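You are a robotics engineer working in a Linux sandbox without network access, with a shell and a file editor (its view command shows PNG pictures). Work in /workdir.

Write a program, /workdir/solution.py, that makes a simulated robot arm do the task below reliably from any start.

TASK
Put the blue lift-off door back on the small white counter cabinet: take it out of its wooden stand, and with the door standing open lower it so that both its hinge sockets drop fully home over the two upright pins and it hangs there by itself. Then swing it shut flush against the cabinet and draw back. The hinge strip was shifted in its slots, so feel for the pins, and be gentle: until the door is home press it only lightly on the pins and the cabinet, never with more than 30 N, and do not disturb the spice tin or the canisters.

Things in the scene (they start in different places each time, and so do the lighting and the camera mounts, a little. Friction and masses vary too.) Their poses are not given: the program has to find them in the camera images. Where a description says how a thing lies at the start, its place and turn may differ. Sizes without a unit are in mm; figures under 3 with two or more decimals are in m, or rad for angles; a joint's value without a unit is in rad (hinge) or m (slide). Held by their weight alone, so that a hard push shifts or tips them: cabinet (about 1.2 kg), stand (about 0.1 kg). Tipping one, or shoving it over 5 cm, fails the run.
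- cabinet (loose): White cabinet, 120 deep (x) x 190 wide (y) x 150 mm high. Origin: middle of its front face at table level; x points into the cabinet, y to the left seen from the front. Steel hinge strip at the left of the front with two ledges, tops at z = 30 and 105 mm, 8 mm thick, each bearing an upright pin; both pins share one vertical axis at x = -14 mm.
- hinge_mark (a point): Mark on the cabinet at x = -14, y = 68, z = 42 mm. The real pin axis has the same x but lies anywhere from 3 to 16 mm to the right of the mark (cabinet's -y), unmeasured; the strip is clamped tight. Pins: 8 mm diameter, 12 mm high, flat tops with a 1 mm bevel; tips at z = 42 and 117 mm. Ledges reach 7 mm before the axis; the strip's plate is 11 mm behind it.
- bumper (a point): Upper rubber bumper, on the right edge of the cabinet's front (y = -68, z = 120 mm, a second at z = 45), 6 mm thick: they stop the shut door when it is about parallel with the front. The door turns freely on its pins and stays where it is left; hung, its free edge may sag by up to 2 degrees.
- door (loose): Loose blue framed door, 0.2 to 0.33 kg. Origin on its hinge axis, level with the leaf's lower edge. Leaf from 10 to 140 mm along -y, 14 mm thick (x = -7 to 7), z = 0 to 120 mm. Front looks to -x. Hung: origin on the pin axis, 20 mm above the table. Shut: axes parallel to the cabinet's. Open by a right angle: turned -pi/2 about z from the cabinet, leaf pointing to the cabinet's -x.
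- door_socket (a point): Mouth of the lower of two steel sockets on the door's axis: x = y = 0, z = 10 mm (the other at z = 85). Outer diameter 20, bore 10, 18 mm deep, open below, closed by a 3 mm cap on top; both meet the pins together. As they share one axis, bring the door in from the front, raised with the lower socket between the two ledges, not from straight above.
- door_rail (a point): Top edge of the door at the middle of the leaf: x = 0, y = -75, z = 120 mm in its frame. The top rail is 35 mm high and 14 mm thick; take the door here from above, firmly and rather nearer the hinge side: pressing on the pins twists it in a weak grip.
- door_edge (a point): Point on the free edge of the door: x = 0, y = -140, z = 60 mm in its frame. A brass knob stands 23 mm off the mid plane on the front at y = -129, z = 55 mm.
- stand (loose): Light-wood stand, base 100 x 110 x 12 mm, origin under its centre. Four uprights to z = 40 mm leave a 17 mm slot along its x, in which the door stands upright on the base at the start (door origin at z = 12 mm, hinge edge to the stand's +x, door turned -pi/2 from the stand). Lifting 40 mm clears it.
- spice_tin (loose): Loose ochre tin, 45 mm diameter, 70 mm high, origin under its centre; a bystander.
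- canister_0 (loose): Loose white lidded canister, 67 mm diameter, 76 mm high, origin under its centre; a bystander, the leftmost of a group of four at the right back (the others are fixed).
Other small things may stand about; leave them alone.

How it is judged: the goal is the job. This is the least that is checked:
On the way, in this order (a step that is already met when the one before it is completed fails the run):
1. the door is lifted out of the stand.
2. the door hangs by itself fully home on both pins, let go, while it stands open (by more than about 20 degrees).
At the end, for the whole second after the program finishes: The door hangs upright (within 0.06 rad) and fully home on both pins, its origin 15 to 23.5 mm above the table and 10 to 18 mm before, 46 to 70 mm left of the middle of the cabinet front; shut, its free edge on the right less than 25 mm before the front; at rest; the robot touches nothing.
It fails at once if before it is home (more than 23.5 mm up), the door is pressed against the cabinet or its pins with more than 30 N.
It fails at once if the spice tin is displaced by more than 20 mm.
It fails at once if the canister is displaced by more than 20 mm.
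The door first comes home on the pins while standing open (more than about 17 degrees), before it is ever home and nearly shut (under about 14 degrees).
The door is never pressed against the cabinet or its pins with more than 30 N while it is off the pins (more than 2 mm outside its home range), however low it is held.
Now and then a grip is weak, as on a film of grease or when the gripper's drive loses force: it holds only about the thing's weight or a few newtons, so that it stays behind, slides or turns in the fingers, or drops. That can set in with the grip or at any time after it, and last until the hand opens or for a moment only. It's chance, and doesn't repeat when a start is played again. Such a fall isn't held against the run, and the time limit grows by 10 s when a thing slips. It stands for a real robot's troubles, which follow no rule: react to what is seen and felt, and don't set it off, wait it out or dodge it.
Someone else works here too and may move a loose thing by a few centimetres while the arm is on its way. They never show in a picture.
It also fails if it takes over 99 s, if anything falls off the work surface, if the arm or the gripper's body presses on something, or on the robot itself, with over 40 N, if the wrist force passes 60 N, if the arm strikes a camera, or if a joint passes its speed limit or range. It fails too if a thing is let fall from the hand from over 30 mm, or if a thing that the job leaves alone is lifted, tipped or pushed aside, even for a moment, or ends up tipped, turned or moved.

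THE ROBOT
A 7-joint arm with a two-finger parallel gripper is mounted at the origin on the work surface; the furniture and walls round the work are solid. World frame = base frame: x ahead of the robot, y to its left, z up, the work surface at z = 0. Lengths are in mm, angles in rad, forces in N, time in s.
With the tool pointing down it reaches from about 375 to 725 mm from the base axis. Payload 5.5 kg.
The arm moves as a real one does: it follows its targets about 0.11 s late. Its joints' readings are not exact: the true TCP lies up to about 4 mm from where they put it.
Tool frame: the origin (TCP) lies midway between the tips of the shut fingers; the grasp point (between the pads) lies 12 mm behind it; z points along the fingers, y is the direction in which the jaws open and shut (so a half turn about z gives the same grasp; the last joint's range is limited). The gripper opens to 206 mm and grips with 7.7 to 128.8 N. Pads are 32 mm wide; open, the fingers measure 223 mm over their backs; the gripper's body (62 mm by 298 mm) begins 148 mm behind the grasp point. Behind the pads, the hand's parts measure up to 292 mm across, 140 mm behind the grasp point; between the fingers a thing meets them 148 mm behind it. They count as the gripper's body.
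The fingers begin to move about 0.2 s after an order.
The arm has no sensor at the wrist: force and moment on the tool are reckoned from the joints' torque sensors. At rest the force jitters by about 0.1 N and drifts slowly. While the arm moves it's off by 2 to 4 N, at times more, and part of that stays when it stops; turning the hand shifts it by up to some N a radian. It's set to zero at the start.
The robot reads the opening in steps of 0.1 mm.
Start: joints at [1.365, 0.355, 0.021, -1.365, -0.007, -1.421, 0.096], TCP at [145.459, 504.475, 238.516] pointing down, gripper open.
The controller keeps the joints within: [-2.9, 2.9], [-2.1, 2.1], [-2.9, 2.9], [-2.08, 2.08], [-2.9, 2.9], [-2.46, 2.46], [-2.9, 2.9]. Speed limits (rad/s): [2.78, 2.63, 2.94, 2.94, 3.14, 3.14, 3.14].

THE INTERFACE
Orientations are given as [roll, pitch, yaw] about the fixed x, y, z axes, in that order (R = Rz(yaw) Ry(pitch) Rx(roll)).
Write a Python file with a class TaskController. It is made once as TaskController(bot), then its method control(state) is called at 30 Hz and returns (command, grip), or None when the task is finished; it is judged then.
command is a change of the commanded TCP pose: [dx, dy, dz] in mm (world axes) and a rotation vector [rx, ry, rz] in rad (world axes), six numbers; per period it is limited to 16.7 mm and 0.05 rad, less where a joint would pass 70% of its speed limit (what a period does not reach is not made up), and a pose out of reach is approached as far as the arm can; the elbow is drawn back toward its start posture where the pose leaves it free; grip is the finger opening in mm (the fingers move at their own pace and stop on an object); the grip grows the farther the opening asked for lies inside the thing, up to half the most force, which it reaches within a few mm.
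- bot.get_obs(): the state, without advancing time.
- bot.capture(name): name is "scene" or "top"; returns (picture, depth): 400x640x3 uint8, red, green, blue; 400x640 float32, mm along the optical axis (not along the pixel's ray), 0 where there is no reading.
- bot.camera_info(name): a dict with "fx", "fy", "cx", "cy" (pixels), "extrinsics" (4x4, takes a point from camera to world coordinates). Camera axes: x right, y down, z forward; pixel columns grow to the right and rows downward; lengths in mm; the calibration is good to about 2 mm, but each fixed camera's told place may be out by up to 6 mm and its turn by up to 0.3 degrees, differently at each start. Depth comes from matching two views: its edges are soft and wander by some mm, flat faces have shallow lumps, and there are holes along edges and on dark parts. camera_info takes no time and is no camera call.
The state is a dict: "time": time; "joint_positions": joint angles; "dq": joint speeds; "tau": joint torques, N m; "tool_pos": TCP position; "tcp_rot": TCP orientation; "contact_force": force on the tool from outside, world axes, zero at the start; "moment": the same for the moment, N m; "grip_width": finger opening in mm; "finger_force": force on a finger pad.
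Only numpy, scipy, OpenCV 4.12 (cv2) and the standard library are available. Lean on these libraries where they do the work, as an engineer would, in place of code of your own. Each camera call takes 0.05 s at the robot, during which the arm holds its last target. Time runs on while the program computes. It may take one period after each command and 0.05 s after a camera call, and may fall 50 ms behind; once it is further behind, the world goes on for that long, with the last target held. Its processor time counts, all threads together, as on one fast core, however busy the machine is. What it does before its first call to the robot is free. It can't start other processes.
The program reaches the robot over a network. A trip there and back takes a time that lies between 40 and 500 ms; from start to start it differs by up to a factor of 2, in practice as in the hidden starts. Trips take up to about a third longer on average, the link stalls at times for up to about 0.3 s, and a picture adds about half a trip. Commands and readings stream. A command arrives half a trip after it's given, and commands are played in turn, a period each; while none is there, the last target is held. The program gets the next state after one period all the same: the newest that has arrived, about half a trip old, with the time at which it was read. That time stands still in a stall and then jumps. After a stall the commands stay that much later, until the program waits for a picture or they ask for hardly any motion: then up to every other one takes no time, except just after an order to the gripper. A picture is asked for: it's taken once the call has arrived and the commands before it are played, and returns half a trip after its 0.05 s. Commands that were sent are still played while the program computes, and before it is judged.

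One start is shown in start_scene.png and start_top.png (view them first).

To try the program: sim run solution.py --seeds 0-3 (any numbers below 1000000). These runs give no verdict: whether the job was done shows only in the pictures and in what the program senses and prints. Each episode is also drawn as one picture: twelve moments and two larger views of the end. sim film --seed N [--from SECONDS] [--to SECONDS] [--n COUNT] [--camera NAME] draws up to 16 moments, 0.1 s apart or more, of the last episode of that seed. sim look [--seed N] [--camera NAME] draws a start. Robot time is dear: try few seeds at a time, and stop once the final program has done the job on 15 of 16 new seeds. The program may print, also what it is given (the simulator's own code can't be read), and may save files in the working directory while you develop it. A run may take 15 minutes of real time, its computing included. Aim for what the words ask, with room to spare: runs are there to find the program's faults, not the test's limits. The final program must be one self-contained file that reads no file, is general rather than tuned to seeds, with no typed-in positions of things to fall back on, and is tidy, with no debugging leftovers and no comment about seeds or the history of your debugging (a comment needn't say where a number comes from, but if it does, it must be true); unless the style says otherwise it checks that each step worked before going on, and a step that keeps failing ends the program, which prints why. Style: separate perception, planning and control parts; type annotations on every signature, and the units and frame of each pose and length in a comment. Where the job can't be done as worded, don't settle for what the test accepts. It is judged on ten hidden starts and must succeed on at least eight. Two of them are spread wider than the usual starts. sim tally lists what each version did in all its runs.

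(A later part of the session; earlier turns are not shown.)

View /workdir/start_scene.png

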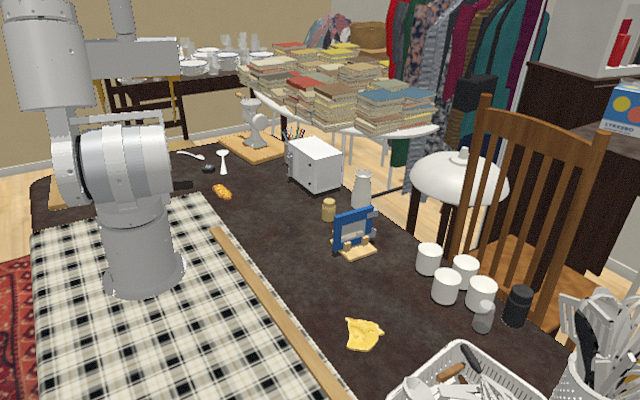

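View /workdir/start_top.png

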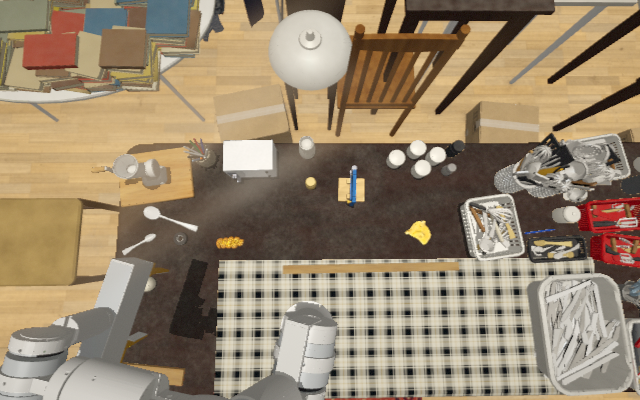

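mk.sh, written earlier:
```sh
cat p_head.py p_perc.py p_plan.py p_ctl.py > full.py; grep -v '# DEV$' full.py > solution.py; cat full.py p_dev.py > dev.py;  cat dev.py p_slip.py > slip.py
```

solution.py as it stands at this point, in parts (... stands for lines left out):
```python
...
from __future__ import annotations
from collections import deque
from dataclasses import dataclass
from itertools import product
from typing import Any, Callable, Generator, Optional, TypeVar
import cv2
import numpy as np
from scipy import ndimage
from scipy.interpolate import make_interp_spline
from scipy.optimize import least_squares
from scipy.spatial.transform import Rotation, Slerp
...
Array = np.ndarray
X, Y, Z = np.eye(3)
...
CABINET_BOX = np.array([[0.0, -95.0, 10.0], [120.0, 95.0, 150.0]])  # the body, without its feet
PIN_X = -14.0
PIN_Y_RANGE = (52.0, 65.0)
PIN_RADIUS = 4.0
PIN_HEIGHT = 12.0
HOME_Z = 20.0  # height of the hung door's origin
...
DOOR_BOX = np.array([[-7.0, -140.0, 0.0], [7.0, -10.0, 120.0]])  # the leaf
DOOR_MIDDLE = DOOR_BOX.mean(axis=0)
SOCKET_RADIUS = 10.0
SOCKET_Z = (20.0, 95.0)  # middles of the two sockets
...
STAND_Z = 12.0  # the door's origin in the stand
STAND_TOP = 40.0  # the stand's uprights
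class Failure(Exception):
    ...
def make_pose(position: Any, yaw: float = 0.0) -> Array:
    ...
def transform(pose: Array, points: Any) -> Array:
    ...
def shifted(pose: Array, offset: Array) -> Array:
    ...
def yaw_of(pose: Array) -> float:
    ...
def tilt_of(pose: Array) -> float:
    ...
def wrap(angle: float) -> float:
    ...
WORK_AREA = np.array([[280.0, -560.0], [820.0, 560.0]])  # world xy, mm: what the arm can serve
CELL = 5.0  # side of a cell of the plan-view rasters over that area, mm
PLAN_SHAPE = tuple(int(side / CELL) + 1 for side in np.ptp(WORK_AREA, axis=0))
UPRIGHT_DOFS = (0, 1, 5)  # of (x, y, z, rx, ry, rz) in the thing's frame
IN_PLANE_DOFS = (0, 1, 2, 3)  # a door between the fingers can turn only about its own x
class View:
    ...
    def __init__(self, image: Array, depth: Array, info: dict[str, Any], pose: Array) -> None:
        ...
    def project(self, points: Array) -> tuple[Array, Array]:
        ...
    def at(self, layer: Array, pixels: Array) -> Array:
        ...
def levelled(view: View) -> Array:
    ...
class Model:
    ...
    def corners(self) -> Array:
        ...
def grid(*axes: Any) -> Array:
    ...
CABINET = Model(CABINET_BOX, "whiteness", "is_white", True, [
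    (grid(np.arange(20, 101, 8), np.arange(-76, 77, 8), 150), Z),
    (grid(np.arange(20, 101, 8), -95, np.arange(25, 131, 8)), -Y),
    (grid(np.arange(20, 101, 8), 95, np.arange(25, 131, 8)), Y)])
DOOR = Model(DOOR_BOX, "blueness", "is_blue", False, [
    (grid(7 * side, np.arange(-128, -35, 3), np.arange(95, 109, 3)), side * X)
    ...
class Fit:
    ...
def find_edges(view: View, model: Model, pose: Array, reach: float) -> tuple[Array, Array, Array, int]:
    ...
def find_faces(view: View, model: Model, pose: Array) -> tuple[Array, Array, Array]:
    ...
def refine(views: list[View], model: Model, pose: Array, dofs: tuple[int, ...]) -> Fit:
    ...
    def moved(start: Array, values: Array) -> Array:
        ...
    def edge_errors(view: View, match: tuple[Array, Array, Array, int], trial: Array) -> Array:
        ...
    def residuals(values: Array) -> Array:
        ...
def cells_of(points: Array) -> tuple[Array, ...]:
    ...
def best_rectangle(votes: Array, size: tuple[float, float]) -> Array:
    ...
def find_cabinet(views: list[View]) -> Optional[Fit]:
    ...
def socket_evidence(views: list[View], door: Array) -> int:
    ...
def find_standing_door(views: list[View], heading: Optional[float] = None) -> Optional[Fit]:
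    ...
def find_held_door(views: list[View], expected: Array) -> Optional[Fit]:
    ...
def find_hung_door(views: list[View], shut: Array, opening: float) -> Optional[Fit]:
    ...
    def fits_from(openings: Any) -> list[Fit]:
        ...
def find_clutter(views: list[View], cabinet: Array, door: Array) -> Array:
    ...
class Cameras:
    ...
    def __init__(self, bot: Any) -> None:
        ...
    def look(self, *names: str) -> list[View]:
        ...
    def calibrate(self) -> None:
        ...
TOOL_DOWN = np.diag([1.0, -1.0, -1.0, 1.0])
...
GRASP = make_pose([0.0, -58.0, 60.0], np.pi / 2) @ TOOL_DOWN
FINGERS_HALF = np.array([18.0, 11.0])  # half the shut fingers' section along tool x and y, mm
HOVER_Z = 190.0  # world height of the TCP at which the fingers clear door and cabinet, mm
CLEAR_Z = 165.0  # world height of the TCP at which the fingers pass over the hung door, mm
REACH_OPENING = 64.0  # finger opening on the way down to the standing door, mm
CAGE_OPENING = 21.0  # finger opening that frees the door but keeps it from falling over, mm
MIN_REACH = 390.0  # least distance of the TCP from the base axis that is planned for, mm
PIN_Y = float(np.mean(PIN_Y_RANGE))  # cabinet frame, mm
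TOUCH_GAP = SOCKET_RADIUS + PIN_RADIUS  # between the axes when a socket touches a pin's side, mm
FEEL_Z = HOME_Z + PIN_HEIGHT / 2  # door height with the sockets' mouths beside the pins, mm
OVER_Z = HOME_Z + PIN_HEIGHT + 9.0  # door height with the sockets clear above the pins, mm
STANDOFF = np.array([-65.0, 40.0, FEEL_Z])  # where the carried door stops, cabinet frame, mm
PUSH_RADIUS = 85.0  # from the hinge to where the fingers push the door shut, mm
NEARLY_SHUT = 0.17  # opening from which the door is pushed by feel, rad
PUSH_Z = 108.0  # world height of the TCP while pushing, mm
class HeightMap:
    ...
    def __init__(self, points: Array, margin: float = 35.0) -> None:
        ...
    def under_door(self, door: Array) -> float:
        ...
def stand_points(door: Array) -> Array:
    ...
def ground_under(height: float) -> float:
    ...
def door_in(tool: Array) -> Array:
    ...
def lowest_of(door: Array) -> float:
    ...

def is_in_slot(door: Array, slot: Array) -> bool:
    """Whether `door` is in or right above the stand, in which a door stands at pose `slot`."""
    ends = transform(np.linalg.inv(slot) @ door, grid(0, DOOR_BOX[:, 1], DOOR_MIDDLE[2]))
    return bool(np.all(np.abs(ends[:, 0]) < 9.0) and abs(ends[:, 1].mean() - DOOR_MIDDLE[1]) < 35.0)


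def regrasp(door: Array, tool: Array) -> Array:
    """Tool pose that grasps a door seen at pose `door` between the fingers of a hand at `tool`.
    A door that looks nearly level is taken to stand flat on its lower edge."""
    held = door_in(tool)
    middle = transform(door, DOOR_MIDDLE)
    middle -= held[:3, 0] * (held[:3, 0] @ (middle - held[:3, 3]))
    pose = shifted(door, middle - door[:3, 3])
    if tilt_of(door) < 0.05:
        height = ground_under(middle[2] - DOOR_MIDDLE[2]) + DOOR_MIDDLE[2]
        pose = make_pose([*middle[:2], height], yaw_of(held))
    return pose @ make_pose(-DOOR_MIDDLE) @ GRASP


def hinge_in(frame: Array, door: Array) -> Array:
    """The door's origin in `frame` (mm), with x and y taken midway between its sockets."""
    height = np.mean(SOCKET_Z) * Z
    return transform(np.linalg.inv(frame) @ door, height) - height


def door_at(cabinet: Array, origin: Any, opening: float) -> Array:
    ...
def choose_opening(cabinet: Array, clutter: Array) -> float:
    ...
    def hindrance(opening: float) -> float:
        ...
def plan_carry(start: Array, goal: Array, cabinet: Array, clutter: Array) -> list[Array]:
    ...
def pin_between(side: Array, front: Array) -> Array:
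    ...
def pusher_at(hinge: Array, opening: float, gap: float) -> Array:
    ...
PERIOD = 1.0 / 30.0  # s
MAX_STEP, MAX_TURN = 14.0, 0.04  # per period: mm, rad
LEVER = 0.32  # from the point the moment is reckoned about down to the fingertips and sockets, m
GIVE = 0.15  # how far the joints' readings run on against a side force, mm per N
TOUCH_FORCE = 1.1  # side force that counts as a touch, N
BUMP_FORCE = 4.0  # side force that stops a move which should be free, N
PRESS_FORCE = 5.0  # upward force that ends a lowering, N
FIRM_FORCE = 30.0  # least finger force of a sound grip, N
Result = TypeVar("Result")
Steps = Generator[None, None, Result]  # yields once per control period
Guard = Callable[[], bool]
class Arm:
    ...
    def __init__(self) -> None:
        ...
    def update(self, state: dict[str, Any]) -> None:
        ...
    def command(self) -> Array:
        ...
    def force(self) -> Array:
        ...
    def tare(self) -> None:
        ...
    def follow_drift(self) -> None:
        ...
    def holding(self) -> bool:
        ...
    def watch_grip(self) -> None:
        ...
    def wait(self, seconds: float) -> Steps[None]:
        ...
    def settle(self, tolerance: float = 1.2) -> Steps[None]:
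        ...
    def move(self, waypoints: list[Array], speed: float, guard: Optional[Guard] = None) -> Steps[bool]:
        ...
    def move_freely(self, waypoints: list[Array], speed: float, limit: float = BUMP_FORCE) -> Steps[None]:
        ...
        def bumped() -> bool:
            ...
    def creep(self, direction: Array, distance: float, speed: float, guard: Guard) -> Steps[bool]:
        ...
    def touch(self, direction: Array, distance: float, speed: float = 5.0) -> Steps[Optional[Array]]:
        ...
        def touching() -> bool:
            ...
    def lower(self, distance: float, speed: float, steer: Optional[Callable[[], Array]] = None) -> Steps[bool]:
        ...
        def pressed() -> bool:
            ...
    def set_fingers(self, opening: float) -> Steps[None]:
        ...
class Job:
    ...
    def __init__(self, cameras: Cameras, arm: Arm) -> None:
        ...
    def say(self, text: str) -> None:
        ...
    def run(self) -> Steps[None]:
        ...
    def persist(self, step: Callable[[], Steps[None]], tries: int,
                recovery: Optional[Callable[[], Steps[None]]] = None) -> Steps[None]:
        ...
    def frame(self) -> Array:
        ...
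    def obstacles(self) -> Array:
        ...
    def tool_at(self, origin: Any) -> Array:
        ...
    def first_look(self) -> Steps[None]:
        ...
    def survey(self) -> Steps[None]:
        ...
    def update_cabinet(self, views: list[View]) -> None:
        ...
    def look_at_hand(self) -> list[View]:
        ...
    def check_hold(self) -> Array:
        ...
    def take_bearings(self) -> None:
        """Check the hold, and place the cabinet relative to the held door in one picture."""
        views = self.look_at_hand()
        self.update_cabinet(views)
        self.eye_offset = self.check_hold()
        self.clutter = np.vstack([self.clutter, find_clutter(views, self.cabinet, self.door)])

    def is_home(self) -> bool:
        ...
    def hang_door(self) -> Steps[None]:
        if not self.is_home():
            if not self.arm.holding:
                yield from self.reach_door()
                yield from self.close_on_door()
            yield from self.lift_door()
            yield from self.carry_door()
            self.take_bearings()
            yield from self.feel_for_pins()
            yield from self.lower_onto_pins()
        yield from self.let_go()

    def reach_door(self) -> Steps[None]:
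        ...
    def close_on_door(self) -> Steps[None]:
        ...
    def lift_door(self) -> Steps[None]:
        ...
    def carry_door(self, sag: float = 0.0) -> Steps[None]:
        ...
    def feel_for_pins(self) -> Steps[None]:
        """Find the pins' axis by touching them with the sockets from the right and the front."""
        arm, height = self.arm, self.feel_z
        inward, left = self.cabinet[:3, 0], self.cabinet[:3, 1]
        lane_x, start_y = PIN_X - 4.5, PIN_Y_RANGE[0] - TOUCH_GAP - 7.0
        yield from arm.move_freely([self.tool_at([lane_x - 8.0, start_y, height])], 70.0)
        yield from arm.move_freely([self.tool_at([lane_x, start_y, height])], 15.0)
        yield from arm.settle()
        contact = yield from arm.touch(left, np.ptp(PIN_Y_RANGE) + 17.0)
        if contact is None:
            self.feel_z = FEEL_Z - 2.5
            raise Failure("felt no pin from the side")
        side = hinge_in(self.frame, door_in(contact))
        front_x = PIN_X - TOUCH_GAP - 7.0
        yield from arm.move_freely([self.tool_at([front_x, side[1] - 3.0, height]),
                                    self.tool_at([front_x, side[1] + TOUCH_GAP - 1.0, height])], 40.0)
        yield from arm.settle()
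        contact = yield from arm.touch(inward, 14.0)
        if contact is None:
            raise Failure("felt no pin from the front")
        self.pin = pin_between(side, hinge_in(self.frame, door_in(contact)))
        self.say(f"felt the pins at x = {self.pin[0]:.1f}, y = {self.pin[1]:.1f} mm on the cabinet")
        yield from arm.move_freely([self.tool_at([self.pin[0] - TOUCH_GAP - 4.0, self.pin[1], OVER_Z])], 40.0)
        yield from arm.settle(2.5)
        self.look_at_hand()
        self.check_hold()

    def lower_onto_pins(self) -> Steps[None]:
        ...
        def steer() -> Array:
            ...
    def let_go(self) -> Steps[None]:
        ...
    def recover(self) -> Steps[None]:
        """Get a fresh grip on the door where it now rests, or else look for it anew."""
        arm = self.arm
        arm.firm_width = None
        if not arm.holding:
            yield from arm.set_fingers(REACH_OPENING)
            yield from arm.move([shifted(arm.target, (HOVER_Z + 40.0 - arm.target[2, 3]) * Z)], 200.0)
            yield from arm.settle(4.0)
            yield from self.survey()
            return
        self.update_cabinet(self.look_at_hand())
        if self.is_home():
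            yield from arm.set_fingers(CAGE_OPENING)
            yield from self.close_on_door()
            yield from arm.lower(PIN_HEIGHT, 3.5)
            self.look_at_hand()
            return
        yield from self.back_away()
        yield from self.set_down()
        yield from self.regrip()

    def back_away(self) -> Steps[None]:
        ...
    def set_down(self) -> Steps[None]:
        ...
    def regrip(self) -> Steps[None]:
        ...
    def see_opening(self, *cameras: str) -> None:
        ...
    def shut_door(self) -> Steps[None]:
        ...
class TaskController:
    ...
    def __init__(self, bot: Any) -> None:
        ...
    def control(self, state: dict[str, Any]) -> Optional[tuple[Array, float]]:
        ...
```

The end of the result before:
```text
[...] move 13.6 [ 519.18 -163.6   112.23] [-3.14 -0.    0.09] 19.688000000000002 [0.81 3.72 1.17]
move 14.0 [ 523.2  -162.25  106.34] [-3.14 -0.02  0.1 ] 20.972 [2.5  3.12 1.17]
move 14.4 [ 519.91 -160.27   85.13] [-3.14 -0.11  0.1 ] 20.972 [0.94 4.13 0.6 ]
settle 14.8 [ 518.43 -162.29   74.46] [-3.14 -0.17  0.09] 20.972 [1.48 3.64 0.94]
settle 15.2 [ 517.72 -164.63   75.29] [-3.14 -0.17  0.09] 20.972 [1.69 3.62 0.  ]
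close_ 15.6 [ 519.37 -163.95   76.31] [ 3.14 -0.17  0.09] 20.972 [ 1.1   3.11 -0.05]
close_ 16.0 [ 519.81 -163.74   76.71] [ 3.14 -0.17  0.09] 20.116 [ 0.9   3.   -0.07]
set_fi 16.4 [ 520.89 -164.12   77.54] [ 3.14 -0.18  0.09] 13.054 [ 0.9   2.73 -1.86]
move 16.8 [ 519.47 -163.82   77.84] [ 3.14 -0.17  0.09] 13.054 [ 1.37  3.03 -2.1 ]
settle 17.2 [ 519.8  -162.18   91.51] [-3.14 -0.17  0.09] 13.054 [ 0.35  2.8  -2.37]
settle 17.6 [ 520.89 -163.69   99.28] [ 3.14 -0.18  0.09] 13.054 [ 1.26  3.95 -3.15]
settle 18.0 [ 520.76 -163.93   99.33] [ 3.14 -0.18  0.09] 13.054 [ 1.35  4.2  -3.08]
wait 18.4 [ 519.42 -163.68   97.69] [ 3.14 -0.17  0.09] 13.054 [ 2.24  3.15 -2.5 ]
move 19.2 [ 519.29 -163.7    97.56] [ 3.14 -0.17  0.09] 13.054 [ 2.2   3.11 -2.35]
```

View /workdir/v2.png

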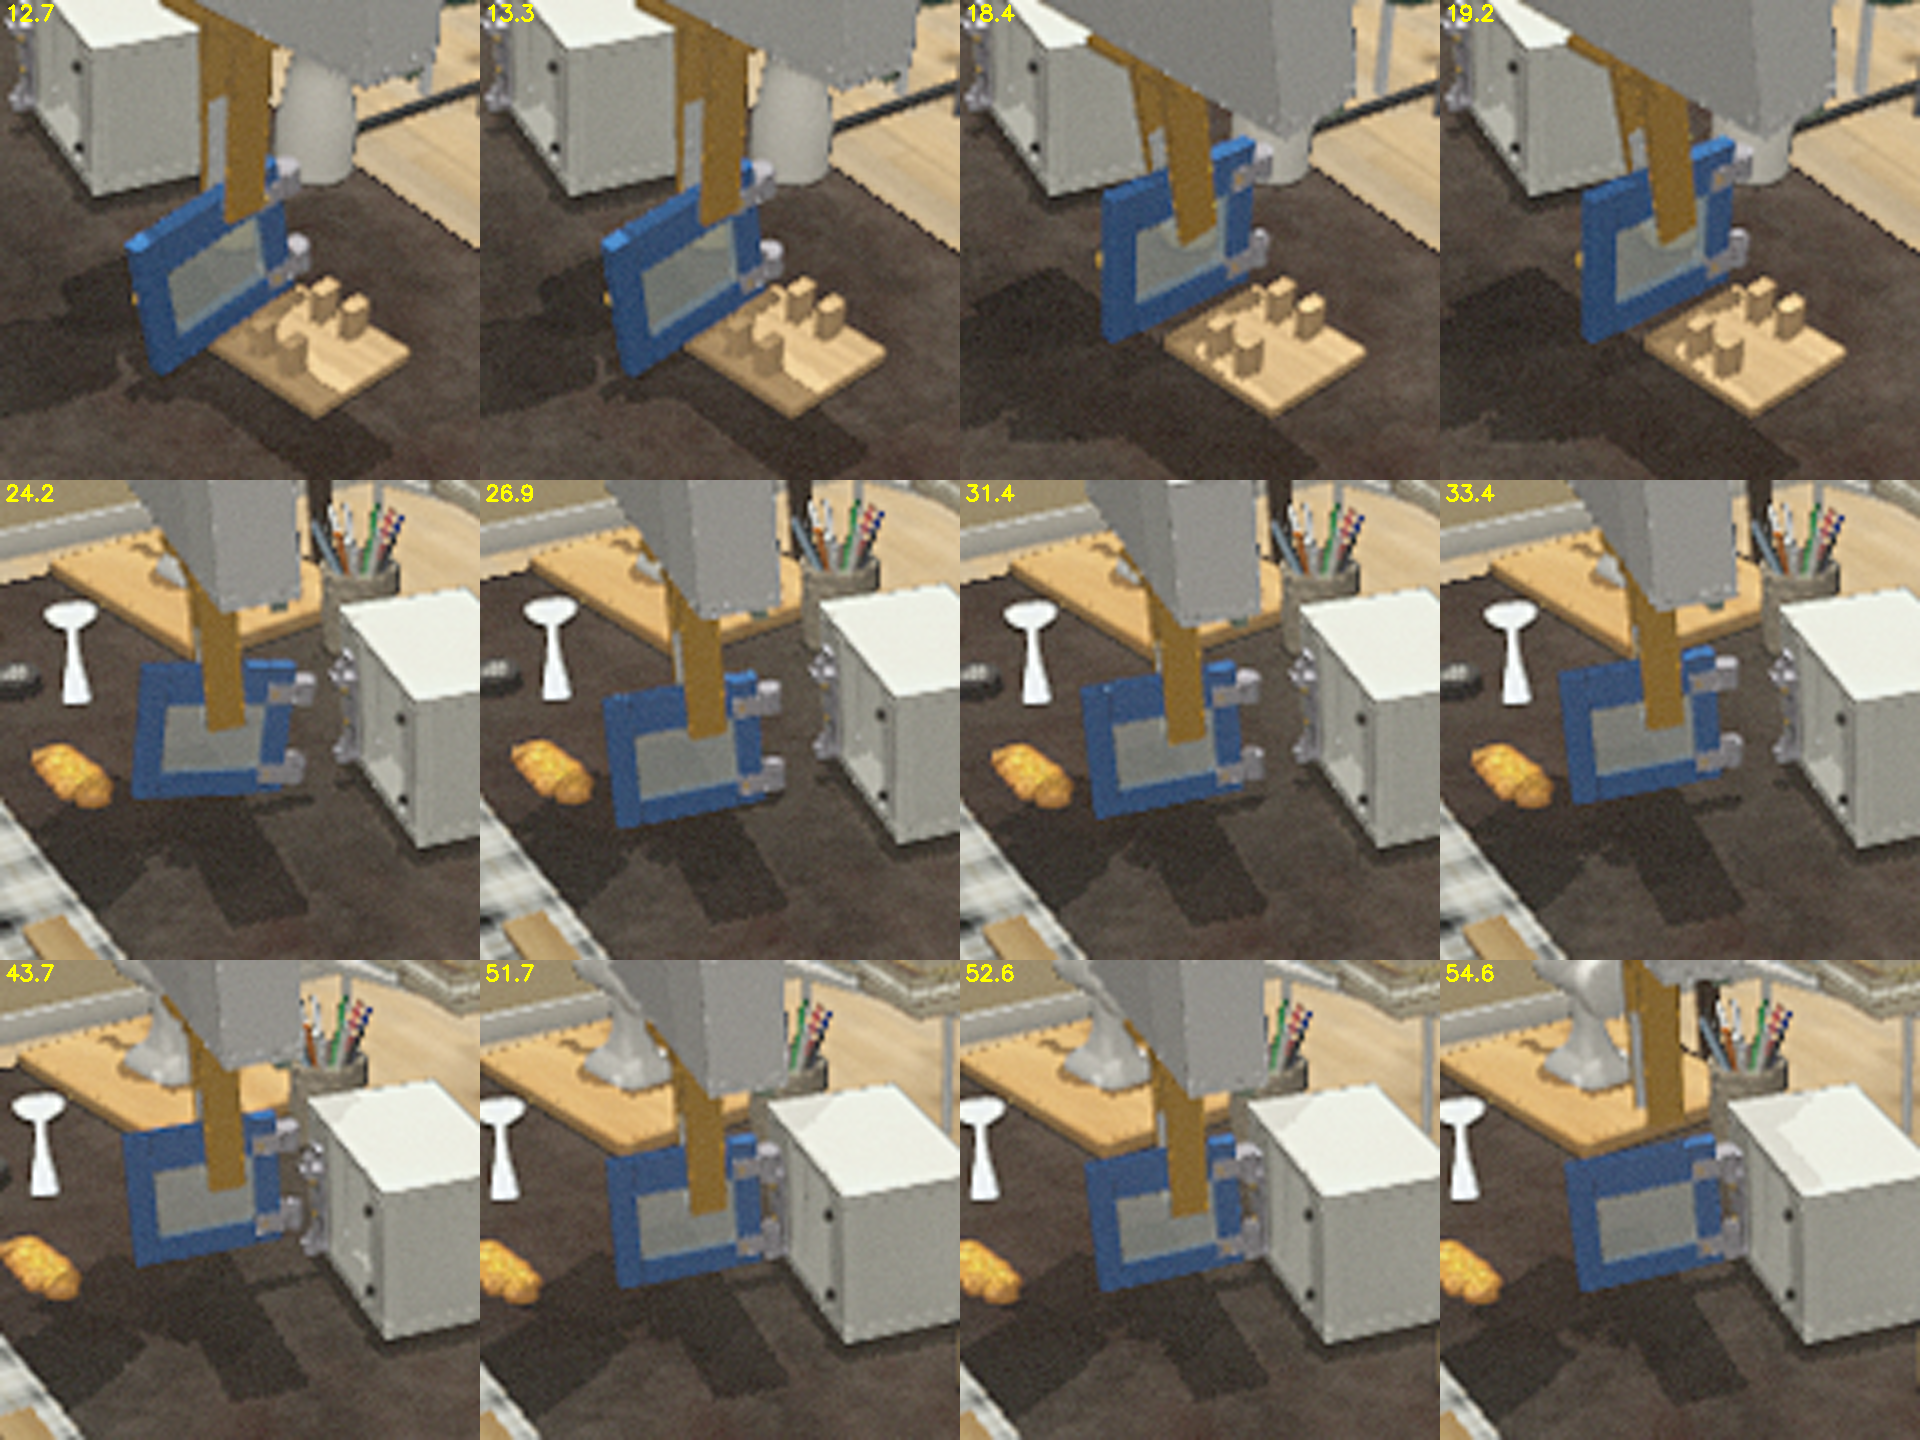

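```bash
cd /workdir; python3 - <<'E'
s=open('p_ctl.py').read()
def R(a,b):
    global s
    assert a in s,a
    s=s.replace(a,b)
def B(a,b,new):
    global s
    i=s.index(a);j=s.index(b,i);s=s[:i]+new+s[j:]
B('''        self.look_at_hand()
        self.say(f"settled''','        yield from self.close_on_door()\n\n    # ---- shut','''        for _ in range(2):  # the door may settle further as the fingers come down
            self.look_at_hand()
            self.say(f"settled {self.door[:3,3].round(1)} tilt {tilt_of(self.door):.3f}")  # DEV
            yield from arm.move_freely([regrasp(shifted(self.door, self.eye_offset), arm.target)], 60.0)
            yield from arm.settle(2.5)
''')
open('p_ctl.py','w').write(s)
s=open('p_plan.py').read()
B('def regrasp','def hinge_in','''def regrasp(door: Array, tool: Array) -> Array:
    """Upright tool pose that grasps a door seen at pose `door` between the fingers at `tool`."""
    held = door_in(tool)
    middle = transform(door, DOOR_MIDDLE)
    middle -= held[:3, 0] * (held[:3, 0] @ (middle - held[:3, 3]))
    middle[2] = ground_under(middle[2] - DOOR_MIDDLE[2]) + DOOR_MIDDLE[2]
    return make_pose(middle, yaw_of(held)) @ make_pose(-DOOR_MIDDLE) @ GRASP


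''')
open('p_plan.py','w').write(s)
E
sh mk.sh; sed -n '/^# Planning/,$p' solution.py | head -330
```

```bash
cd /workdir; sed -n '/^class Job/,$p' solution.py; awk 'length>110' solution.py
```

```text
# Planning
# ======================================================================================

TOOL_DOWN = np.diag([1.0, -1.0, -1.0, 1.0])
# Tool to door. The long pads cover the top rail and reach on below it, so that a door which
# slides in a weak grip meets the table while it is still between them.
GRASP = make_pose([0.0, -58.0, 60.0], np.pi / 2) @ TOOL_DOWN
FINGERS_HALF = np.array([18.0, 11.0])  # half the shut fingers' section along tool x and y, mm
HOVER_Z = 190.0  # world height of the TCP at which the fingers clear door and cabinet, mm
CLEAR_Z = 165.0  # world height of the TCP at which the fingers pass over the hung door, mm
REACH_OPENING = 64.0  # finger opening on the way down to the standing door, mm
CAGE_OPENING = 21.0  # finger opening that frees the door but keeps it from falling over, mm
MIN_REACH = 390.0  # least distance of the TCP from the base axis that is planned for, mm
PIN_Y = float(np.mean(PIN_Y_RANGE))  # cabinet frame, mm
TOUCH_GAP = SOCKET_RADIUS + PIN_RADIUS  # between the axes when a socket touches a pin's side, mm
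FEEL_Z = HOME_Z + PIN_HEIGHT / 2  # door height with the sockets' mouths beside the pins, mm
OVER_Z = HOME_Z + PIN_HEIGHT + 9.0  # door height with the sockets clear above the pins, mm
STANDOFF = np.array([-65.0, 40.0, FEEL_Z])  # where the carried door stops, cabinet frame, mm
PUSH_RADIUS = 85.0  # from the hinge to where the fingers push the door shut, mm
NEARLY_SHUT = 0.17  # opening from which the door is pushed by feel, rad
PUSH_Z = 108.0  # world height of the TCP while pushing, mm


class HeightMap:
    """Height (mm) of the tallest of some world points near each place on the work surface."""

    def __init__(self, points: Array, margin: float = 35.0) -> None:
        heights = np.zeros(PLAN_SHAPE, np.float32)
        np.maximum.at(heights, cells_of(points), points[:, 2].astype(np.float32))
        size = 2 * round(margin / CELL) + 1  # cells; `margin` (mm) is what counts as near
        self.heights = cv2.dilate(cv2.medianBlur(heights, 3),
                                  cv2.getStructuringElement(cv2.MORPH_ELLIPSE, (size, size)))

    def under_door(self, door: Array) -> float:
        """Greatest height (mm) along the length of a door at this pose."""
        length = transform(door, grid(0, np.linspace(DOOR_BOX[0, 1], 0, 9), 0))
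        return float(self.heights[cells_of(length)].max())


def stand_points(door: Array) -> Array:
    """World points (mm) that cover the base and the uprights of the stand this door stands in."""
    along = np.arange(-140, -19, 3)
    return transform(door, np.vstack([grid(np.arange(-57, 58, 3), along, 0),
                                      grid(np.arange(-18, 19, 3), along, STAND_TOP - STAND_Z)]))


def ground_under(height: float) -> float:
    """Height (mm) of what a standing door seen at `height` rests on: the work surface, the stand's
    base or something else."""
    ground = min((0.0, STAND_Z), key=lambda level: abs(level - height))
    return ground if height < STAND_Z + 8.0 else height


def door_in(tool: Array) -> Array:
    """Pose of a door that sits as it should in the hand at pose `tool`."""
    return tool @ np.linalg.inv(GRASP)


def lowest_of(door: Array) -> float:
    """Height (mm) of the lowest corner of a door at this pose."""
    return float(transform(door, DOOR.corners())[:, 2].min())


def is_in_slot(door: Array, slot: Array) -> bool:
    """Whether `door` is in or right above the stand, in which a door stands at pose `slot`."""
    ends = transform(np.linalg.inv(slot) @ door, grid(0, DOOR_BOX[:, 1], DOOR_MIDDLE[2]))
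    return bool(np.all(np.abs(ends[:, 0]) < 9.0) and abs(ends[:, 1].mean() - DOOR_MIDDLE[1]) < 35.0)


def regrasp(door: Array, tool: Array) -> Array:
    """Upright tool pose that grasps a door seen at pose `door` between the fingers at `tool`."""
    held = door_in(tool)
    middle = transform(door, DOOR_MIDDLE)
    middle -= held[:3, 0] * (held[:3, 0] @ (middle - held[:3, 3]))
    middle[2] = ground_under(middle[2] - DOOR_MIDDLE[2]) + DOOR_MIDDLE[2]
    return make_pose(middle, yaw_of(held)) @ make_pose(-DOOR_MIDDLE) @ GRASP


def hinge_in(frame: Array, door: Array) -> Array:
    """The door's origin in `frame` (mm), with x and y taken midway between its sockets."""
    height = np.mean(SOCKET_Z) * Z
    return transform(np.linalg.inv(frame) @ door, height) - height


def door_at(cabinet: Array, origin: Any, opening: float) -> Array:
    """Pose of the door with its origin at `origin` (cabinet frame, mm), `opening` rad open."""
    return cabinet @ make_pose(origin, -opening)


def choose_opening(cabinet: Array, clutter: Array) -> float:
    """The widest opening (rad), up to a right angle, that keeps door and hand off the clutter."""
    heights = HeightMap(clutter)
    openings = np.radians([90.0, 75.0, 60.0])

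    def hindrance(opening: float) -> float:
        hung = door_at(cabinet, [PIN_X, PIN_Y_RANGE[1] + 10, HOME_Z], opening)
        waiting = door_at(cabinet, STANDOFF, opening)
        too_near = np.linalg.norm((waiting @ GRASP)[:2, 3]) < MIN_REACH - 10
        return max(heights.under_door(hung), heights.under_door(waiting), FEEL_Z) + 20.0 * too_near

    return float(min(openings, key=hindrance))


def plan_carry(start: Array, goal: Array, cabinet: Array, clutter: Array) -> list[Array]:
    """Door poses from above `start` to above `goal`, along a short, low route past the clutter."""
    lid = transform(cabinet, grid(np.arange(0, 121, 4), np.arange(-95, 96, 4), CABINET_BOX[1, 2]))
    heights = HeightMap(np.vstack([clutter, lid]))
    share = np.linspace(0.0, 1.0, 41)[:, None]
    yaws = yaw_of(start) + share[:, 0] * wrap(yaw_of(goal) - yaw_of(start))
    first, last = (start @ GRASP)[:2, 3], (goal @ GRASP)[:2, 3]
    reach = min(MIN_REACH, np.linalg.norm(first), np.linalg.norm(last))
    routes = []
    for pull_first, pull_last in product((0.0, 100.0, 200.0, 300.0), (0.0, 70.0, 140.0)):
        tcp = ((1 - share) ** 3 * first + 3 * (1 - share) ** 2 * share * (first - pull_first * X[:2])
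               + 3 * (1 - share) * share ** 2 * (last - pull_last * cabinet[:2, 0]) + share ** 3 * last)
        tcp *= np.maximum(1.0, reach / np.linalg.norm(tcp, axis=1, keepdims=True))
        poses = [make_pose([*xy, 0.0], yaw) @ make_pose(-GRASP[:3, 3] * [1, 1, 0])
                 for xy, yaw in zip(tcp, yaws)]
        needed = np.maximum([heights.under_door(pose) + 12.0 for pose in poses], goal[2, 3])
        travelled = np.r_[0.0, np.cumsum(np.linalg.norm(np.diff(tcp, axis=0), axis=1))]
        ramped = np.max(needed - 0.4 * np.abs(travelled - travelled[:, None]), axis=1)
        routes.append((travelled[-1] + 6.0 * ramped.max(),
                       [shifted(pose, height * Z) for pose, height in zip(poses, ramped)]))
    return min(routes, key=lambda route: route[0])[1]


def pin_between(side: Array, front: Array) -> Array:
    """The pin's axis (cabinet xy, mm) from where the socket's axis stood when it touched the pin
    from the right (`side`) and from the `front`."""
    chord = (side - front)[:2]
    half = np.linalg.norm(chord) / 2
    if not 6.0 < half < TOUCH_GAP - 1.0 or chord[0] < 0 or chord[1] > 0:
        raise Failure("the two touches do not fit a pin")
    across = np.array([-chord[1], chord[0]]) / (2 * half)
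    return (side + front)[:2] / 2 + across * np.sqrt(TOUCH_GAP ** 2 - half ** 2)


def pusher_at(hinge: Array, opening: float, gap: float) -> Array:
    """Tool pose with the shut fingers `gap` mm before the front of a door `opening` rad open.

    `hinge` is the pose of the shut door. The hand keeps its jaws parallel to the cabinet's front.
    """
    extent = FINGERS_HALF @ np.abs([np.cos(opening), np.sin(opening)])
    place = transform(hinge @ make_pose([0, 0, 0], -opening),
                      [DOOR_BOX[0, 0] - extent - gap, -PUSH_RADIUS, 0.0])
    return make_pose([*place[:2], PUSH_Z], yaw_of(hinge)) @ TOOL_DOWN


# ======================================================================================
# Control
# ======================================================================================

PERIOD = 1.0 / 30.0  # s
MAX_STEP, MAX_TURN = 14.0, 0.04  # per period: mm, rad
LEVER = 0.32  # from the point the moment is reckoned about down to the fingertips and sockets, m
GIVE = 0.15  # how far the joints' readings run on against a side force, mm per N
TOUCH_FORCE = 1.1  # side force that counts as a touch, N
BUMP_FORCE = 4.0  # side force that stops a move which should be free, N
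PRESS_FORCE = 5.0  # upward force that ends a lowering, N
FIRM_FORCE = 30.0  # least finger force of a sound grip, N

Result = TypeVar("Result")
Steps = Generator[None, None, Result]  # yields once per control period
Guard = Callable[[], bool]


class Arm:
    """Motion and touch primitives. They change `target` and `opening`, a period at a time."""

    def __init__(self) -> None:
        self.target = np.eye(4)  # wanted tool pose
        self.sent = np.eye(4)  # tool pose that the commands given so far add up to
        self.pose = np.eye(4)  # measured tool pose
        self.opening = 0.0  # commanded finger opening, mm
        self.state: dict[str, Any] = {}
        self.stale = False  # no new reading came this period
        self.loads: deque[Array] = deque(maxlen=5)  # recent raw forces, world axes, N
        self.zero = np.zeros(3)  # the raw force that counts as none, world axes, N
        self.firm_width: Optional[float] = None  # opening (mm) of a grip that is being watched

    def update(self, state: dict[str, Any]) -> None:
        self.pose = make_pose(state["tool_pos"])
        self.pose[:3, :3] = Rotation.from_euler("xyz", state["tcp_rot"]).as_matrix()
        if not self.state:
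            self.target = self.sent = self.pose
            self.opening = float(state["grip_width"])
        self.stale = state["time"] == self.state.get("time")
        self.state = state
        # The moment is far quieter than the force, so side forces are taken from it.
        self.loads.append(np.cross(Z, state["moment"]) / LEVER + state["contact_force"][2] * Z)

    def command(self) -> Array:
        """This period's step toward the target: world mm, then a world rotation vector."""
        shift = self.target[:3, 3] - self.sent[:3, 3]
        turn = Rotation.from_matrix(self.target[:3, :3] @ self.sent[:3, :3].T).as_rotvec()
        share = 1.0 / max(1.0, np.linalg.norm(shift) / MAX_STEP, np.linalg.norm(turn) / MAX_TURN)
        self.sent = shifted(self.sent, share * shift)
        self.sent[:3, :3] = (Rotation.from_rotvec(share * turn)
                             * Rotation.from_matrix(self.sent[:3, :3])).as_matrix()
        return share * np.r_[shift, turn]

    @property
    def force(self) -> Array:
        """Force on the tool since the last `tare` (world axes, N)."""
        return self.loads[-1] - self.zero

    def tare(self) -> None:
        self.zero = np.mean(self.loads, axis=0)

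    def follow_drift(self) -> None:
        """Let the zero follow the slow drift of the reading; a contact builds up much faster."""
        self.zero += 0.06 * self.force

    @property
    def holding(self) -> bool:
        return self.opening == 0.0 and self.state["grip_width"] > 5.0

    def watch_grip(self) -> None:
        """Fail if the watched grip has gone slack or the thing has shifted between the pads."""
        if self.firm_width is not None and (abs(self.state["grip_width"] - self.firm_width) > 0.25
                                            or self.state["finger_force"] < FIRM_FORCE):
            self.firm_width = None
            raise Failure(f"the grip gave way (opening {self.state['grip_width']:.1f} mm, "
                          f"{self.state['finger_force']:.0f} N)")

    def wait(self, seconds: float) -> Steps[None]:
        for _ in range(round(seconds / PERIOD)):
            yield

    def settle(self, tolerance: float = 1.2) -> Steps[None]:
        """Wait until the tool has stayed within `tolerance` (mm) of its target for a moment."""
        goal = self.target
        for retry in (True, False):
            calm = 0
            for _ in range(round(1.8 / PERIOD)):
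                error = np.linalg.norm(self.pose[:3, 3] - goal[:3, 3])
                calm = calm + (not self.stale) if error < tolerance else 0
                if calm >= 6:
                    return
                yield
            if error < tolerance + 2.0:
                return
            self.target = self.sent = self.pose  # the robot has cut some commands short
            if retry:
                yield from self.move_freely([goal], 60.0)
        raise Failure(f"the arm stopped {error:.0f} mm short of its target")

    def move(self, waypoints: list[Array], speed: float, guard: Optional[Guard] = None) -> Steps[bool]:
        """Go smoothly through tool poses at up to `speed` (mm/s); False if `guard` stopped it."""
        poses = np.array([self.target, *waypoints])
        turns = Rotation.from_matrix(poses[:, :3, :3])
        lengths = np.maximum(np.linalg.norm(np.diff(poses[:, :3, 3], axis=0), axis=1),
                             speed / 1.0 * (turns[1:] * turns[:-1].inv()).magnitude())
        travelled = np.r_[0.0, np.cumsum(lengths + 1e-6)]
        duration = max(np.pi / 2 * travelled[-1] / speed, np.sqrt(travelled[-1] / 120.0), 0.2)
        phase = np.linspace(0.0, np.pi, int(duration / PERIOD) + 2)[1:]
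        along = np.minimum((1 - np.cos(phase)) / 2 * travelled[-1], travelled[-1])
        places = make_interp_spline(travelled, poses[:, :3, 3], k=1)(along)
        for place, turn in zip(places, Slerp(travelled, turns)(along).as_matrix()):
            self.watch_grip()
            if guard is not None and guard():
                return False
            self.target = make_pose(place)
            self.target[:3, :3] = turn
            yield
        return True

    def move_freely(self, waypoints: list[Array], speed: float, limit: float = BUMP_FORCE) -> Steps[None]:
        """A move that should meet nothing. It fails if a side force over `limit` (N), or a vertical
        one twice as large, builds up; a load that was there at the start may fall away."""
        self.tare()
        weights = np.array([1.0, 1.0, 0.5])

        def bumped() -> bool:
            return bool(np.linalg.norm(self.force * weights) > limit
                        and np.linalg.norm(self.loads[-1]) > np.linalg.norm(self.zero))

        if not (yield from self.move(waypoints, speed, bumped)):
            self.target = shifted(self.pose, 2.0 * self.force / np.linalg.norm(self.force))
            raise Failure(f"met something on the way, force {self.force.round(1)} N")

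    def creep(self, direction: Array, distance: float, speed: float, guard: Guard) -> Steps[bool]:
        """Advance along a unit world `direction` by up to `distance` (mm) at `speed` (mm/s), and
        only while readings come in; True as soon as `guard` holds."""
        for _ in range(round(distance / (speed * PERIOD))):
            backlog = 0  # periods by which a stalled link has delayed the commands
            while self.stale or backlog > 0:
                backlog += 1 if self.stale else -1
                if guard():
                    return True
                yield
            if guard():
                return True
            self.target = shifted(self.target, speed * PERIOD * direction)
            yield
        for _ in range(round(0.4 / PERIOD)):
            if guard():
                return True
            yield
        return False

    def touch(self, direction: Array, distance: float, speed: float = 5.0) -> Steps[Optional[Array]]:
        """Feel along a level unit world `direction` and ease off at the first contact.

        Returns the tool pose at which the contact just begins, or None if there was none.
        """
        self.tare()

        def touching() -> bool:
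            self.watch_grip()
            self.follow_drift()
            return bool(-self.force @ direction > TOUCH_FORCE)

        if not (yield from self.creep(direction, distance, speed, touching)):
            return None
        lead = (self.target - self.pose)[:3, 3] @ direction
        self.target = shifted(self.target, -(lead + 3.0) * direction)
        contacts = []
        for _ in range(round(0.6 / PERIOD)):
            push = -self.force @ direction
            if push > 0.8 * TOUCH_FORCE:
                contacts.append(shifted(self.pose, -GIVE * push * direction))
            yield
        return max(contacts, key=lambda pose: pose[:3, 3] @ direction)

    def lower(self, distance: float, speed: float, steer: Optional[Callable[[], Array]] = None) -> Steps[bool]:
        """Go down by up to `distance` (mm), adding the level step (world, mm) that `steer` asks
        for each period. Stops and returns True if something presses back."""
        self.tare()
```

```text
class Job:
    """The task, step by step. Each step checks its result and raises Failure otherwise.

    Cameras and arm disagree by some mm. `cabinet`, `door` and `clutter` are where the cameras put
    things; adding `eye_offset` gives where the arm's own readings put them.
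    """

    def __init__(self, cameras: Cameras, arm: Arm) -> None:
        self.cameras = cameras
        self.arm = arm
        self.cabinet = np.eye(4)  # pose, as last seen
        self.door = np.eye(4)  # pose, as last seen
        self.clutter = np.empty((0, 3))  # world points, mm
        self.eye_offset = np.zeros(3)  # world axes, mm
        self.opening = np.pi / 2  # how far the door stands open, rad
        self.pin = np.array([PIN_X, PIN_Y])  # the pins' axis, cabinet xy, mm
        self.feel_z = FEEL_Z  # height of the door's origin while feeling for the pins, mm
        self.slot: Optional[Array] = None  # pose of the door in the stand

    def say(self, text: str) -> None:
        print(f"{self.arm.state['time']:5.1f} s: {text}")

    def run(self) -> Steps[None]:
        try:
            yield from self.persist(self.first_look, 3)
            yield from self.persist(self.hang_door, 8, self.recover)
            yield from self.persist(self.shut_door, 3)
            self.say("done: the door hangs on its pins, shut")
        except Failure as failure:
            self.say(f"giving up: {failure}")
        yield from self.arm.wait(0.3)

    def persist(self, step: Callable[[], Steps[None]], tries: int,
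                recovery: Optional[Callable[[], Steps[None]]] = None) -> Steps[None]:
        """Do `step`, up to `tries` times, with `recovery` before each new try."""
        for attempt in range(tries):
            try:
                if attempt > 0 and recovery is not None:
                    yield from recovery()
                return (yield from step())
            except Failure as failure:
                self.say(f"{step.__name__}, try {attempt + 1}: {failure}")
                yield from self.arm.wait(0.4)
        raise Failure(f"{step.__name__} failed {tries} times")

    @property
    def frame(self) -> Array:
        """Pose of the cabinet by the arm's readings."""
        return shifted(self.cabinet, self.eye_offset)

    @property
    def obstacles(self) -> Array:
        """World points (mm) on the clutter and the stand."""
        return self.clutter if self.slot is None else np.vstack([self.clutter, stand_points(self.slot)])

    def tool_at(self, origin: Any) -> Array:
        """Tool pose that holds the open door's origin at `origin` (cabinet frame, mm)."""
        return door_at(self.frame, origin, self.opening) @ GRASP

    # ---- looking

    def first_look(self) -> Steps[None]:
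        self.cameras.calibrate()
        yield from self.survey()

    def survey(self) -> Steps[None]:
        """Find the cabinet, the door and the clutter with both cameras."""
        views = self.cameras.look("top", "scene")
        cabinet, door = find_cabinet(views), find_standing_door(views)
        if cabinet is None or door is None:
            raise Failure("cannot find the cabinet" if cabinet is None
                          else "cannot find the door standing upright")
        self.cabinet, self.door = cabinet.pose, door.pose
        self.clutter = np.vstack([self.clutter, find_clutter(views, self.cabinet, self.door)])
        yield

    def update_cabinet(self, views: list[View]) -> None:
        """Follow the cabinet if someone has moved it; keep its last pose if it is hidden."""
        fit = find_cabinet(views)
        if fit is not None and np.linalg.norm((fit.pose - self.cabinet)[:3, 3]) < 120.0:
            self.cabinet = fit.pose

    def look_at_hand(self) -> list[View]:
        """See where the door is between the fingers."""
        views = self.cameras.look("scene")
        fit = find_held_door(views, shifted(door_in(self.arm.pose), -self.eye_offset))
        if fit is None:
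            raise Failure("cannot see the door between the fingers")
        self.door = fit.pose
        return views

    def check_hold(self) -> Array:
        """Fail unless the door, as last seen, sits as it should in the hand. Returns the level
        offset (world axes, mm) from where it was seen to where the arm has it."""
        expected = door_in(self.arm.pose)
        offset = transform(expected, DOOR_MIDDLE) - transform(self.door, DOOR_MIDDLE)
        turn = tilt_of(np.linalg.inv(expected) @ self.door)
        if turn > 0.035 or abs(offset[2]) > 5.5 or np.linalg.norm(offset - self.eye_offset) > 14.0:
            raise Failure(f"the door has slid {offset[2]:.0f} mm and turned {turn:.2f} rad in the hand")
        return offset * [1, 1, 0]

    def take_bearings(self) -> None:
        """Check the hold, and place the cabinet relative to the held door in one picture."""
        views = self.look_at_hand()
        self.update_cabinet(views)
        self.eye_offset = self.check_hold()
        self.clutter = np.vstack([self.clutter, find_clutter(views, self.cabinet, self.door)])

    def is_home(self) -> bool:
        """Whether the door, as last seen, stands upright and down on the pins."""
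        origin = hinge_in(self.cabinet, self.door)
        return bool(np.linalg.norm(origin[:2] - self.pin) < 10.0
                    and abs(origin[2] - HOME_Z) < 6.0 and tilt_of(self.door) < 0.08)

    # ---- hanging the door

    def hang_door(self) -> Steps[None]:
        if not self.is_home():
            if not self.arm.holding:
                yield from self.reach_door()
                yield from self.close_on_door()
            yield from self.lift_door()
            yield from self.carry_door()
            self.take_bearings()
            yield from self.feel_for_pins()
            yield from self.lower_onto_pins()
        yield from self.let_go()

    def reach_door(self) -> Steps[None]:
        """Bring the open fingers down astride the standing door, following it if it is moved."""
        arm = self.arm
        arm.opening = REACH_OPENING
        for _ in range(4):
            above = shifted(self.door, self.eye_offset) @ GRASP
            above[2, 3] = HOVER_Z
            yield from arm.move_freely([above], 350.0, 10.0)
            yield from arm.settle(4.0)
            views = self.cameras.look("top", "scene")
            fit = find_standing_door(views, yaw_of(self.door))
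            if fit is None:
                continue
            moved = np.linalg.norm(((fit.pose - self.door) @ GRASP)[:2, 3])
            fit.pose[2, 3] = ground_under(fit.pose[2, 3]) if self.slot is not None else STAND_Z
            self.door = refine(views, DOOR, fit.pose, UPRIGHT_DOFS).pose
            if moved < 8.0:
                break
        else:
            raise Failure("cannot get over the door")
        if np.isclose(self.door[2, 3], STAND_Z):
            self.slot = self.door
        grasp = shifted(self.door, self.eye_offset) @ GRASP
        yield from arm.move_freely([shifted(grasp, 90.0 * Z), grasp], 130.0, 5.0)

    def close_on_door(self) -> Steps[None]:
        """Close the fingers, slowly enough not to knock the door, and then grip it firmly."""
        arm = self.arm
        yield from arm.settle()
        for opening in np.arange(min(arm.opening, 36.0), 8.0, -28.0 * PERIOD):
            arm.opening = opening
            yield
        arm.target = shifted(arm.target, 2.0 * Z)  # or the stiff arm may press the door down
        yield from arm.set_fingers(0.0)
        if abs(arm.state["grip_width"] - np.ptp(DOOR_BOX[:, 0])) > 3.0:
            raise Failure("the fingers did not close on the door's rail")
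        if arm.state["finger_force"] < FIRM_FORCE:
            raise Failure(f"the grip is weak ({arm.state['finger_force']:.0f} N)")
        arm.firm_width = arm.state["grip_width"]

    def lift_door(self) -> Steps[None]:
        """Lift the door clear of what it stands in, and see that it came along."""
        arm = self.arm
        start = door_in(arm.target)
        rise = max(HeightMap(self.obstacles, 10.0).under_door(start) - lowest_of(start), 0.0) + 12.0
        yield from arm.move_freely([shifted(arm.target, min(rise, 45.0) * Z)], 70.0, 6.0)
        yield from arm.settle(2.0)
        self.take_bearings()

    def carry_door(self, sag: float = 0.0) -> Steps[None]:
        """Take the door to the front of the cabinet, higher by the `sag` (mm) it has in the hand."""
        arm = self.arm
        self.opening = choose_opening(self.cabinet, self.obstacles)
        goal = door_at(self.frame, STANDOFF, self.opening)
        route = plan_carry(door_in(arm.target), goal, self.frame, self.obstacles) + [goal]
        tools = [shifted(door, sag * Z) @ GRASP for door in route]
        yield from arm.move_freely(tools[:1], 120.0, 6.0)
        yield from arm.move_freely(tools[1:], 220.0, 6.0)
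        yield from arm.settle()

    def feel_for_pins(self) -> Steps[None]:
        """Find the pins' axis by touching them with the sockets from the right and the front."""
        arm, height = self.arm, self.feel_z
        inward, left = self.cabinet[:3, 0], self.cabinet[:3, 1]
        lane_x, start_y = PIN_X - 4.5, PIN_Y_RANGE[0] - TOUCH_GAP - 7.0
        yield from arm.move_freely([self.tool_at([lane_x - 8.0, start_y, height])], 70.0)
        yield from arm.move_freely([self.tool_at([lane_x, start_y, height])], 15.0)
        yield from arm.settle()
        contact = yield from arm.touch(left, np.ptp(PIN_Y_RANGE) + 17.0)
        if contact is None:
            self.feel_z = FEEL_Z - 2.5
            raise Failure("felt no pin from the side")
        side = hinge_in(self.frame, door_in(contact))
        front_x = PIN_X - TOUCH_GAP - 7.0
        yield from arm.move_freely([self.tool_at([front_x, side[1] - 3.0, height]),
                                    self.tool_at([front_x, side[1] + TOUCH_GAP - 1.0, height])], 40.0)
        yield from arm.settle()
        contact = yield from arm.touch(inward, 14.0)
        if contact is None:
            raise Failure("felt no pin from the front")
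        self.pin = pin_between(side, hinge_in(self.frame, door_in(contact)))
        self.say(f"felt the pins at x = {self.pin[0]:.1f}, y = {self.pin[1]:.1f} mm on the cabinet")
        yield from arm.move_freely([self.tool_at([self.pin[0] - TOUCH_GAP - 4.0, self.pin[1], OVER_Z])], 40.0)
        yield from arm.settle(2.5)
        self.look_at_hand()
        self.check_hold()

    def lower_onto_pins(self) -> Steps[None]:
        """Lower the sockets over the pins, giving way sideways, until the door is down."""
        arm = self.arm
        hinge_lever = -GRASP[1, 3] / 1000.0 * door_in(arm.target)[:3, 1]  # TCP to hinge, world, m

        def steer() -> Array:
            origin = hinge_in(self.frame, door_in(arm.pose))
            if origin[2] > HOME_Z + PIN_HEIGHT + 3.0:
                arm.zero[:2] += 0.15 * arm.force[:2]
                return 0.02 * self.cabinet[:3, :2] @ (aim - origin[:2])
            side = arm.force * [1, 1, 0] - max(arm.force[2], 0.0) * hinge_lever / LEVER
            return 0.025 * side * (1.0 - 0.7 / max(np.linalg.norm(side), 0.7))

        stopped = np.inf  # height of the door's origin at the end of the try before, mm
        for aim in self.pin + np.array([[0.0, 0.0], [-0.5, 1.4], [-0.5, -1.4]]):
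            yield from arm.move_freely([self.tool_at([*aim, OVER_Z])], 30.0)
            yield from arm.settle()
            pressed = yield from arm.lower(OVER_Z - HOME_Z + 5.0, 3.5, steer)
            self.look_at_hand()
            self.check_hold()
            height = door_in(arm.pose)[2, 3]
            if pressed and self.is_home() and (height < HOME_Z + 2.8 or abs(height - stopped) < 0.7):
                return
            stopped = height
            yield from arm.move([shifted(arm.target, (OVER_Z - height) * Z)], 25.0)
            yield from arm.settle()
        raise Failure("the sockets would not go over the pins")

    def let_go(self) -> Steps[None]:
        """Loosen the fingers, see that the door hangs by itself, and take them off it."""
        arm = self.arm
        arm.firm_width = None
        if not arm.holding:
            return
        yield from arm.set_fingers(CAGE_OPENING)
        self.look_at_hand()
        if not self.is_home():
            yield from arm.set_fingers(0.0)
            raise Failure("the door does not hang by itself")
        self.say("the door hangs on the pins")
        yield from arm.set_fingers(36.0)

    # ---- when hanging fails

    def recover(self) -> Steps[None]:
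        """Get a fresh grip on the door where it now rests, or else look for it anew."""
        arm = self.arm
        arm.firm_width = None
        if not arm.holding:
            yield from arm.set_fingers(REACH_OPENING)
            yield from arm.move([shifted(arm.target, (HOVER_Z + 40.0 - arm.target[2, 3]) * Z)], 200.0)
            yield from arm.settle(4.0)
            yield from self.survey()
            return
        self.update_cabinet(self.look_at_hand())
        if self.is_home():
            yield from arm.set_fingers(CAGE_OPENING)
            yield from self.close_on_door()
            yield from arm.lower(PIN_HEIGHT, 3.5)
            self.look_at_hand()
            return
        yield from self.back_away()
        yield from self.set_down()
        yield from self.regrip()

    def back_away(self) -> Steps[None]:
        """Take the held door off the pins and away from the cabinet, if it is there."""
        arm = self.arm
        x, y, z = hinge_in(self.cabinet, self.door)
        if x < STANDOFF[0] + 20.0 or x > 10.0 or abs(y - PIN_Y) > 60.0:
            return
        over_pins = z > HOME_Z - 4.0 and np.linalg.norm([x, y] - self.pin) < 9.0
        rise = max(OVER_Z - z, 6.0) if over_pins else 6.0
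        yield from arm.move([shifted(arm.target, rise * Z)], 20.0)
        yield from arm.wait(0.5)
        yield from arm.move_freely([shifted(arm.target, (STANDOFF[0] - x) * self.cabinet[:3, 0])], 40.0, 5.0)
        yield from arm.settle(2.0)
        self.look_at_hand()

    def set_down(self) -> Steps[None]:
        """Bring the held door to just above the stand's base or a bare place on the work surface,
        unless it rests on something already."""
        arm = self.arm
        ground = HeightMap(self.obstacles, 12.0).under_door(self.door)
        if self.slot is not None and is_in_slot(self.door, self.slot):
            ground = STAND_Z
        elif ground > 0.0:
            if lowest_of(self.door) < ground + 4.0:
                return
            yield from self.carry_door(max(lowest_of(door_in(arm.pose)) - lowest_of(self.door), 0.0))
            self.look_at_hand()
            ground = 0.0
        gap = lowest_of(self.door) - ground
        if gap > 7.0:
            yield from arm.lower(gap - 5.0, 6.0)

    def regrip(self) -> Steps[None]:
        """Let the door settle between the loosened fingers, and grip it anew at the right place."""
        arm = self.arm
        yield from arm.set_fingers(CAGE_OPENING)
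        for _ in range(2):  # the door may settle further as the fingers come down
            self.look_at_hand()
            yield from arm.move_freely([regrasp(shifted(self.door, self.eye_offset), arm.target)], 60.0)
            yield from arm.settle(2.5)
        yield from self.close_on_door()

    # ---- shutting the door

    def see_opening(self, *cameras: str) -> None:
        """See how far the hung door stands open."""
        views = self.cameras.look(*cameras)
        self.update_cabinet(views)
        hinge = door_at(self.cabinet, [*self.pin, HOME_Z], 0.0)
        fit = find_hung_door(views, hinge, self.opening)
        if fit is None:
            raise Failure("cannot see the door on its pins")
        self.door, self.opening = fit.pose, wrap(yaw_of(hinge) - yaw_of(fit.pose))

    def shut_door(self) -> Steps[None]:
        """Push the door round with the shut fingers until it meets the bumpers, and draw back."""
        arm = self.arm
        yield from arm.move([shifted(arm.target, (CLEAR_Z - arm.target[2, 3]) * Z)], 150.0)
        arm.opening = 0.0
        yield from arm.settle(4.0)
        self.see_opening("scene")
        hinge = door_at(self.frame, [*self.pin, HOME_Z], 0.0)
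        start = pusher_at(hinge, max(self.opening, NEARLY_SHUT), 18.0)
        yield from arm.move_freely([shifted(start, (CLEAR_Z - PUSH_Z) * Z)], 150.0, 7.0)
        yield from arm.move_freely([start], 100.0, 6.0)
        swing = np.linspace(max(self.opening, NEARLY_SHUT), NEARLY_SHUT, 16)
        yield from arm.move_freely([pusher_at(hinge, opening, 0.0) for opening in swing], 70.0, 5.0)
        yield from arm.settle(2.0)
        contact = yield from arm.touch(hinge[:3, 0], PUSH_RADIUS * NEARLY_SHUT + 12.0, 4.0)
        back = pusher_at(hinge, 0.0, 45.0)
        yield from arm.move([back, shifted(back, 130.0 * Z)], 200.0)
        yield from arm.settle(4.0)
        self.opening = 0.0
        self.see_opening("top", "scene")
        if contact is None or self.opening > 0.06:
            raise Failure(f"the door is not against its bumpers, {self.opening:.2f} rad open")


class TaskController:
    """Runs the job and turns the arm's target into one command per period."""

    def __init__(self, bot: Any) -> None:
        self.arm = Arm()
        self.job = Job(Cameras(bot), self.arm)
        self.steps = self.job.run()

    def control(self, state: dict[str, Any]) -> Optional[tuple[Array, float]]:
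        self.arm.update(state)
        try:
            next(self.steps)
        except StopIteration:
            return None
        return self.arm.command(), float(self.arm.opening)
    def lower(self, distance: float, speed: float, steer: Optional[Callable[[], Array]] = None) -> Steps[bool]:
```

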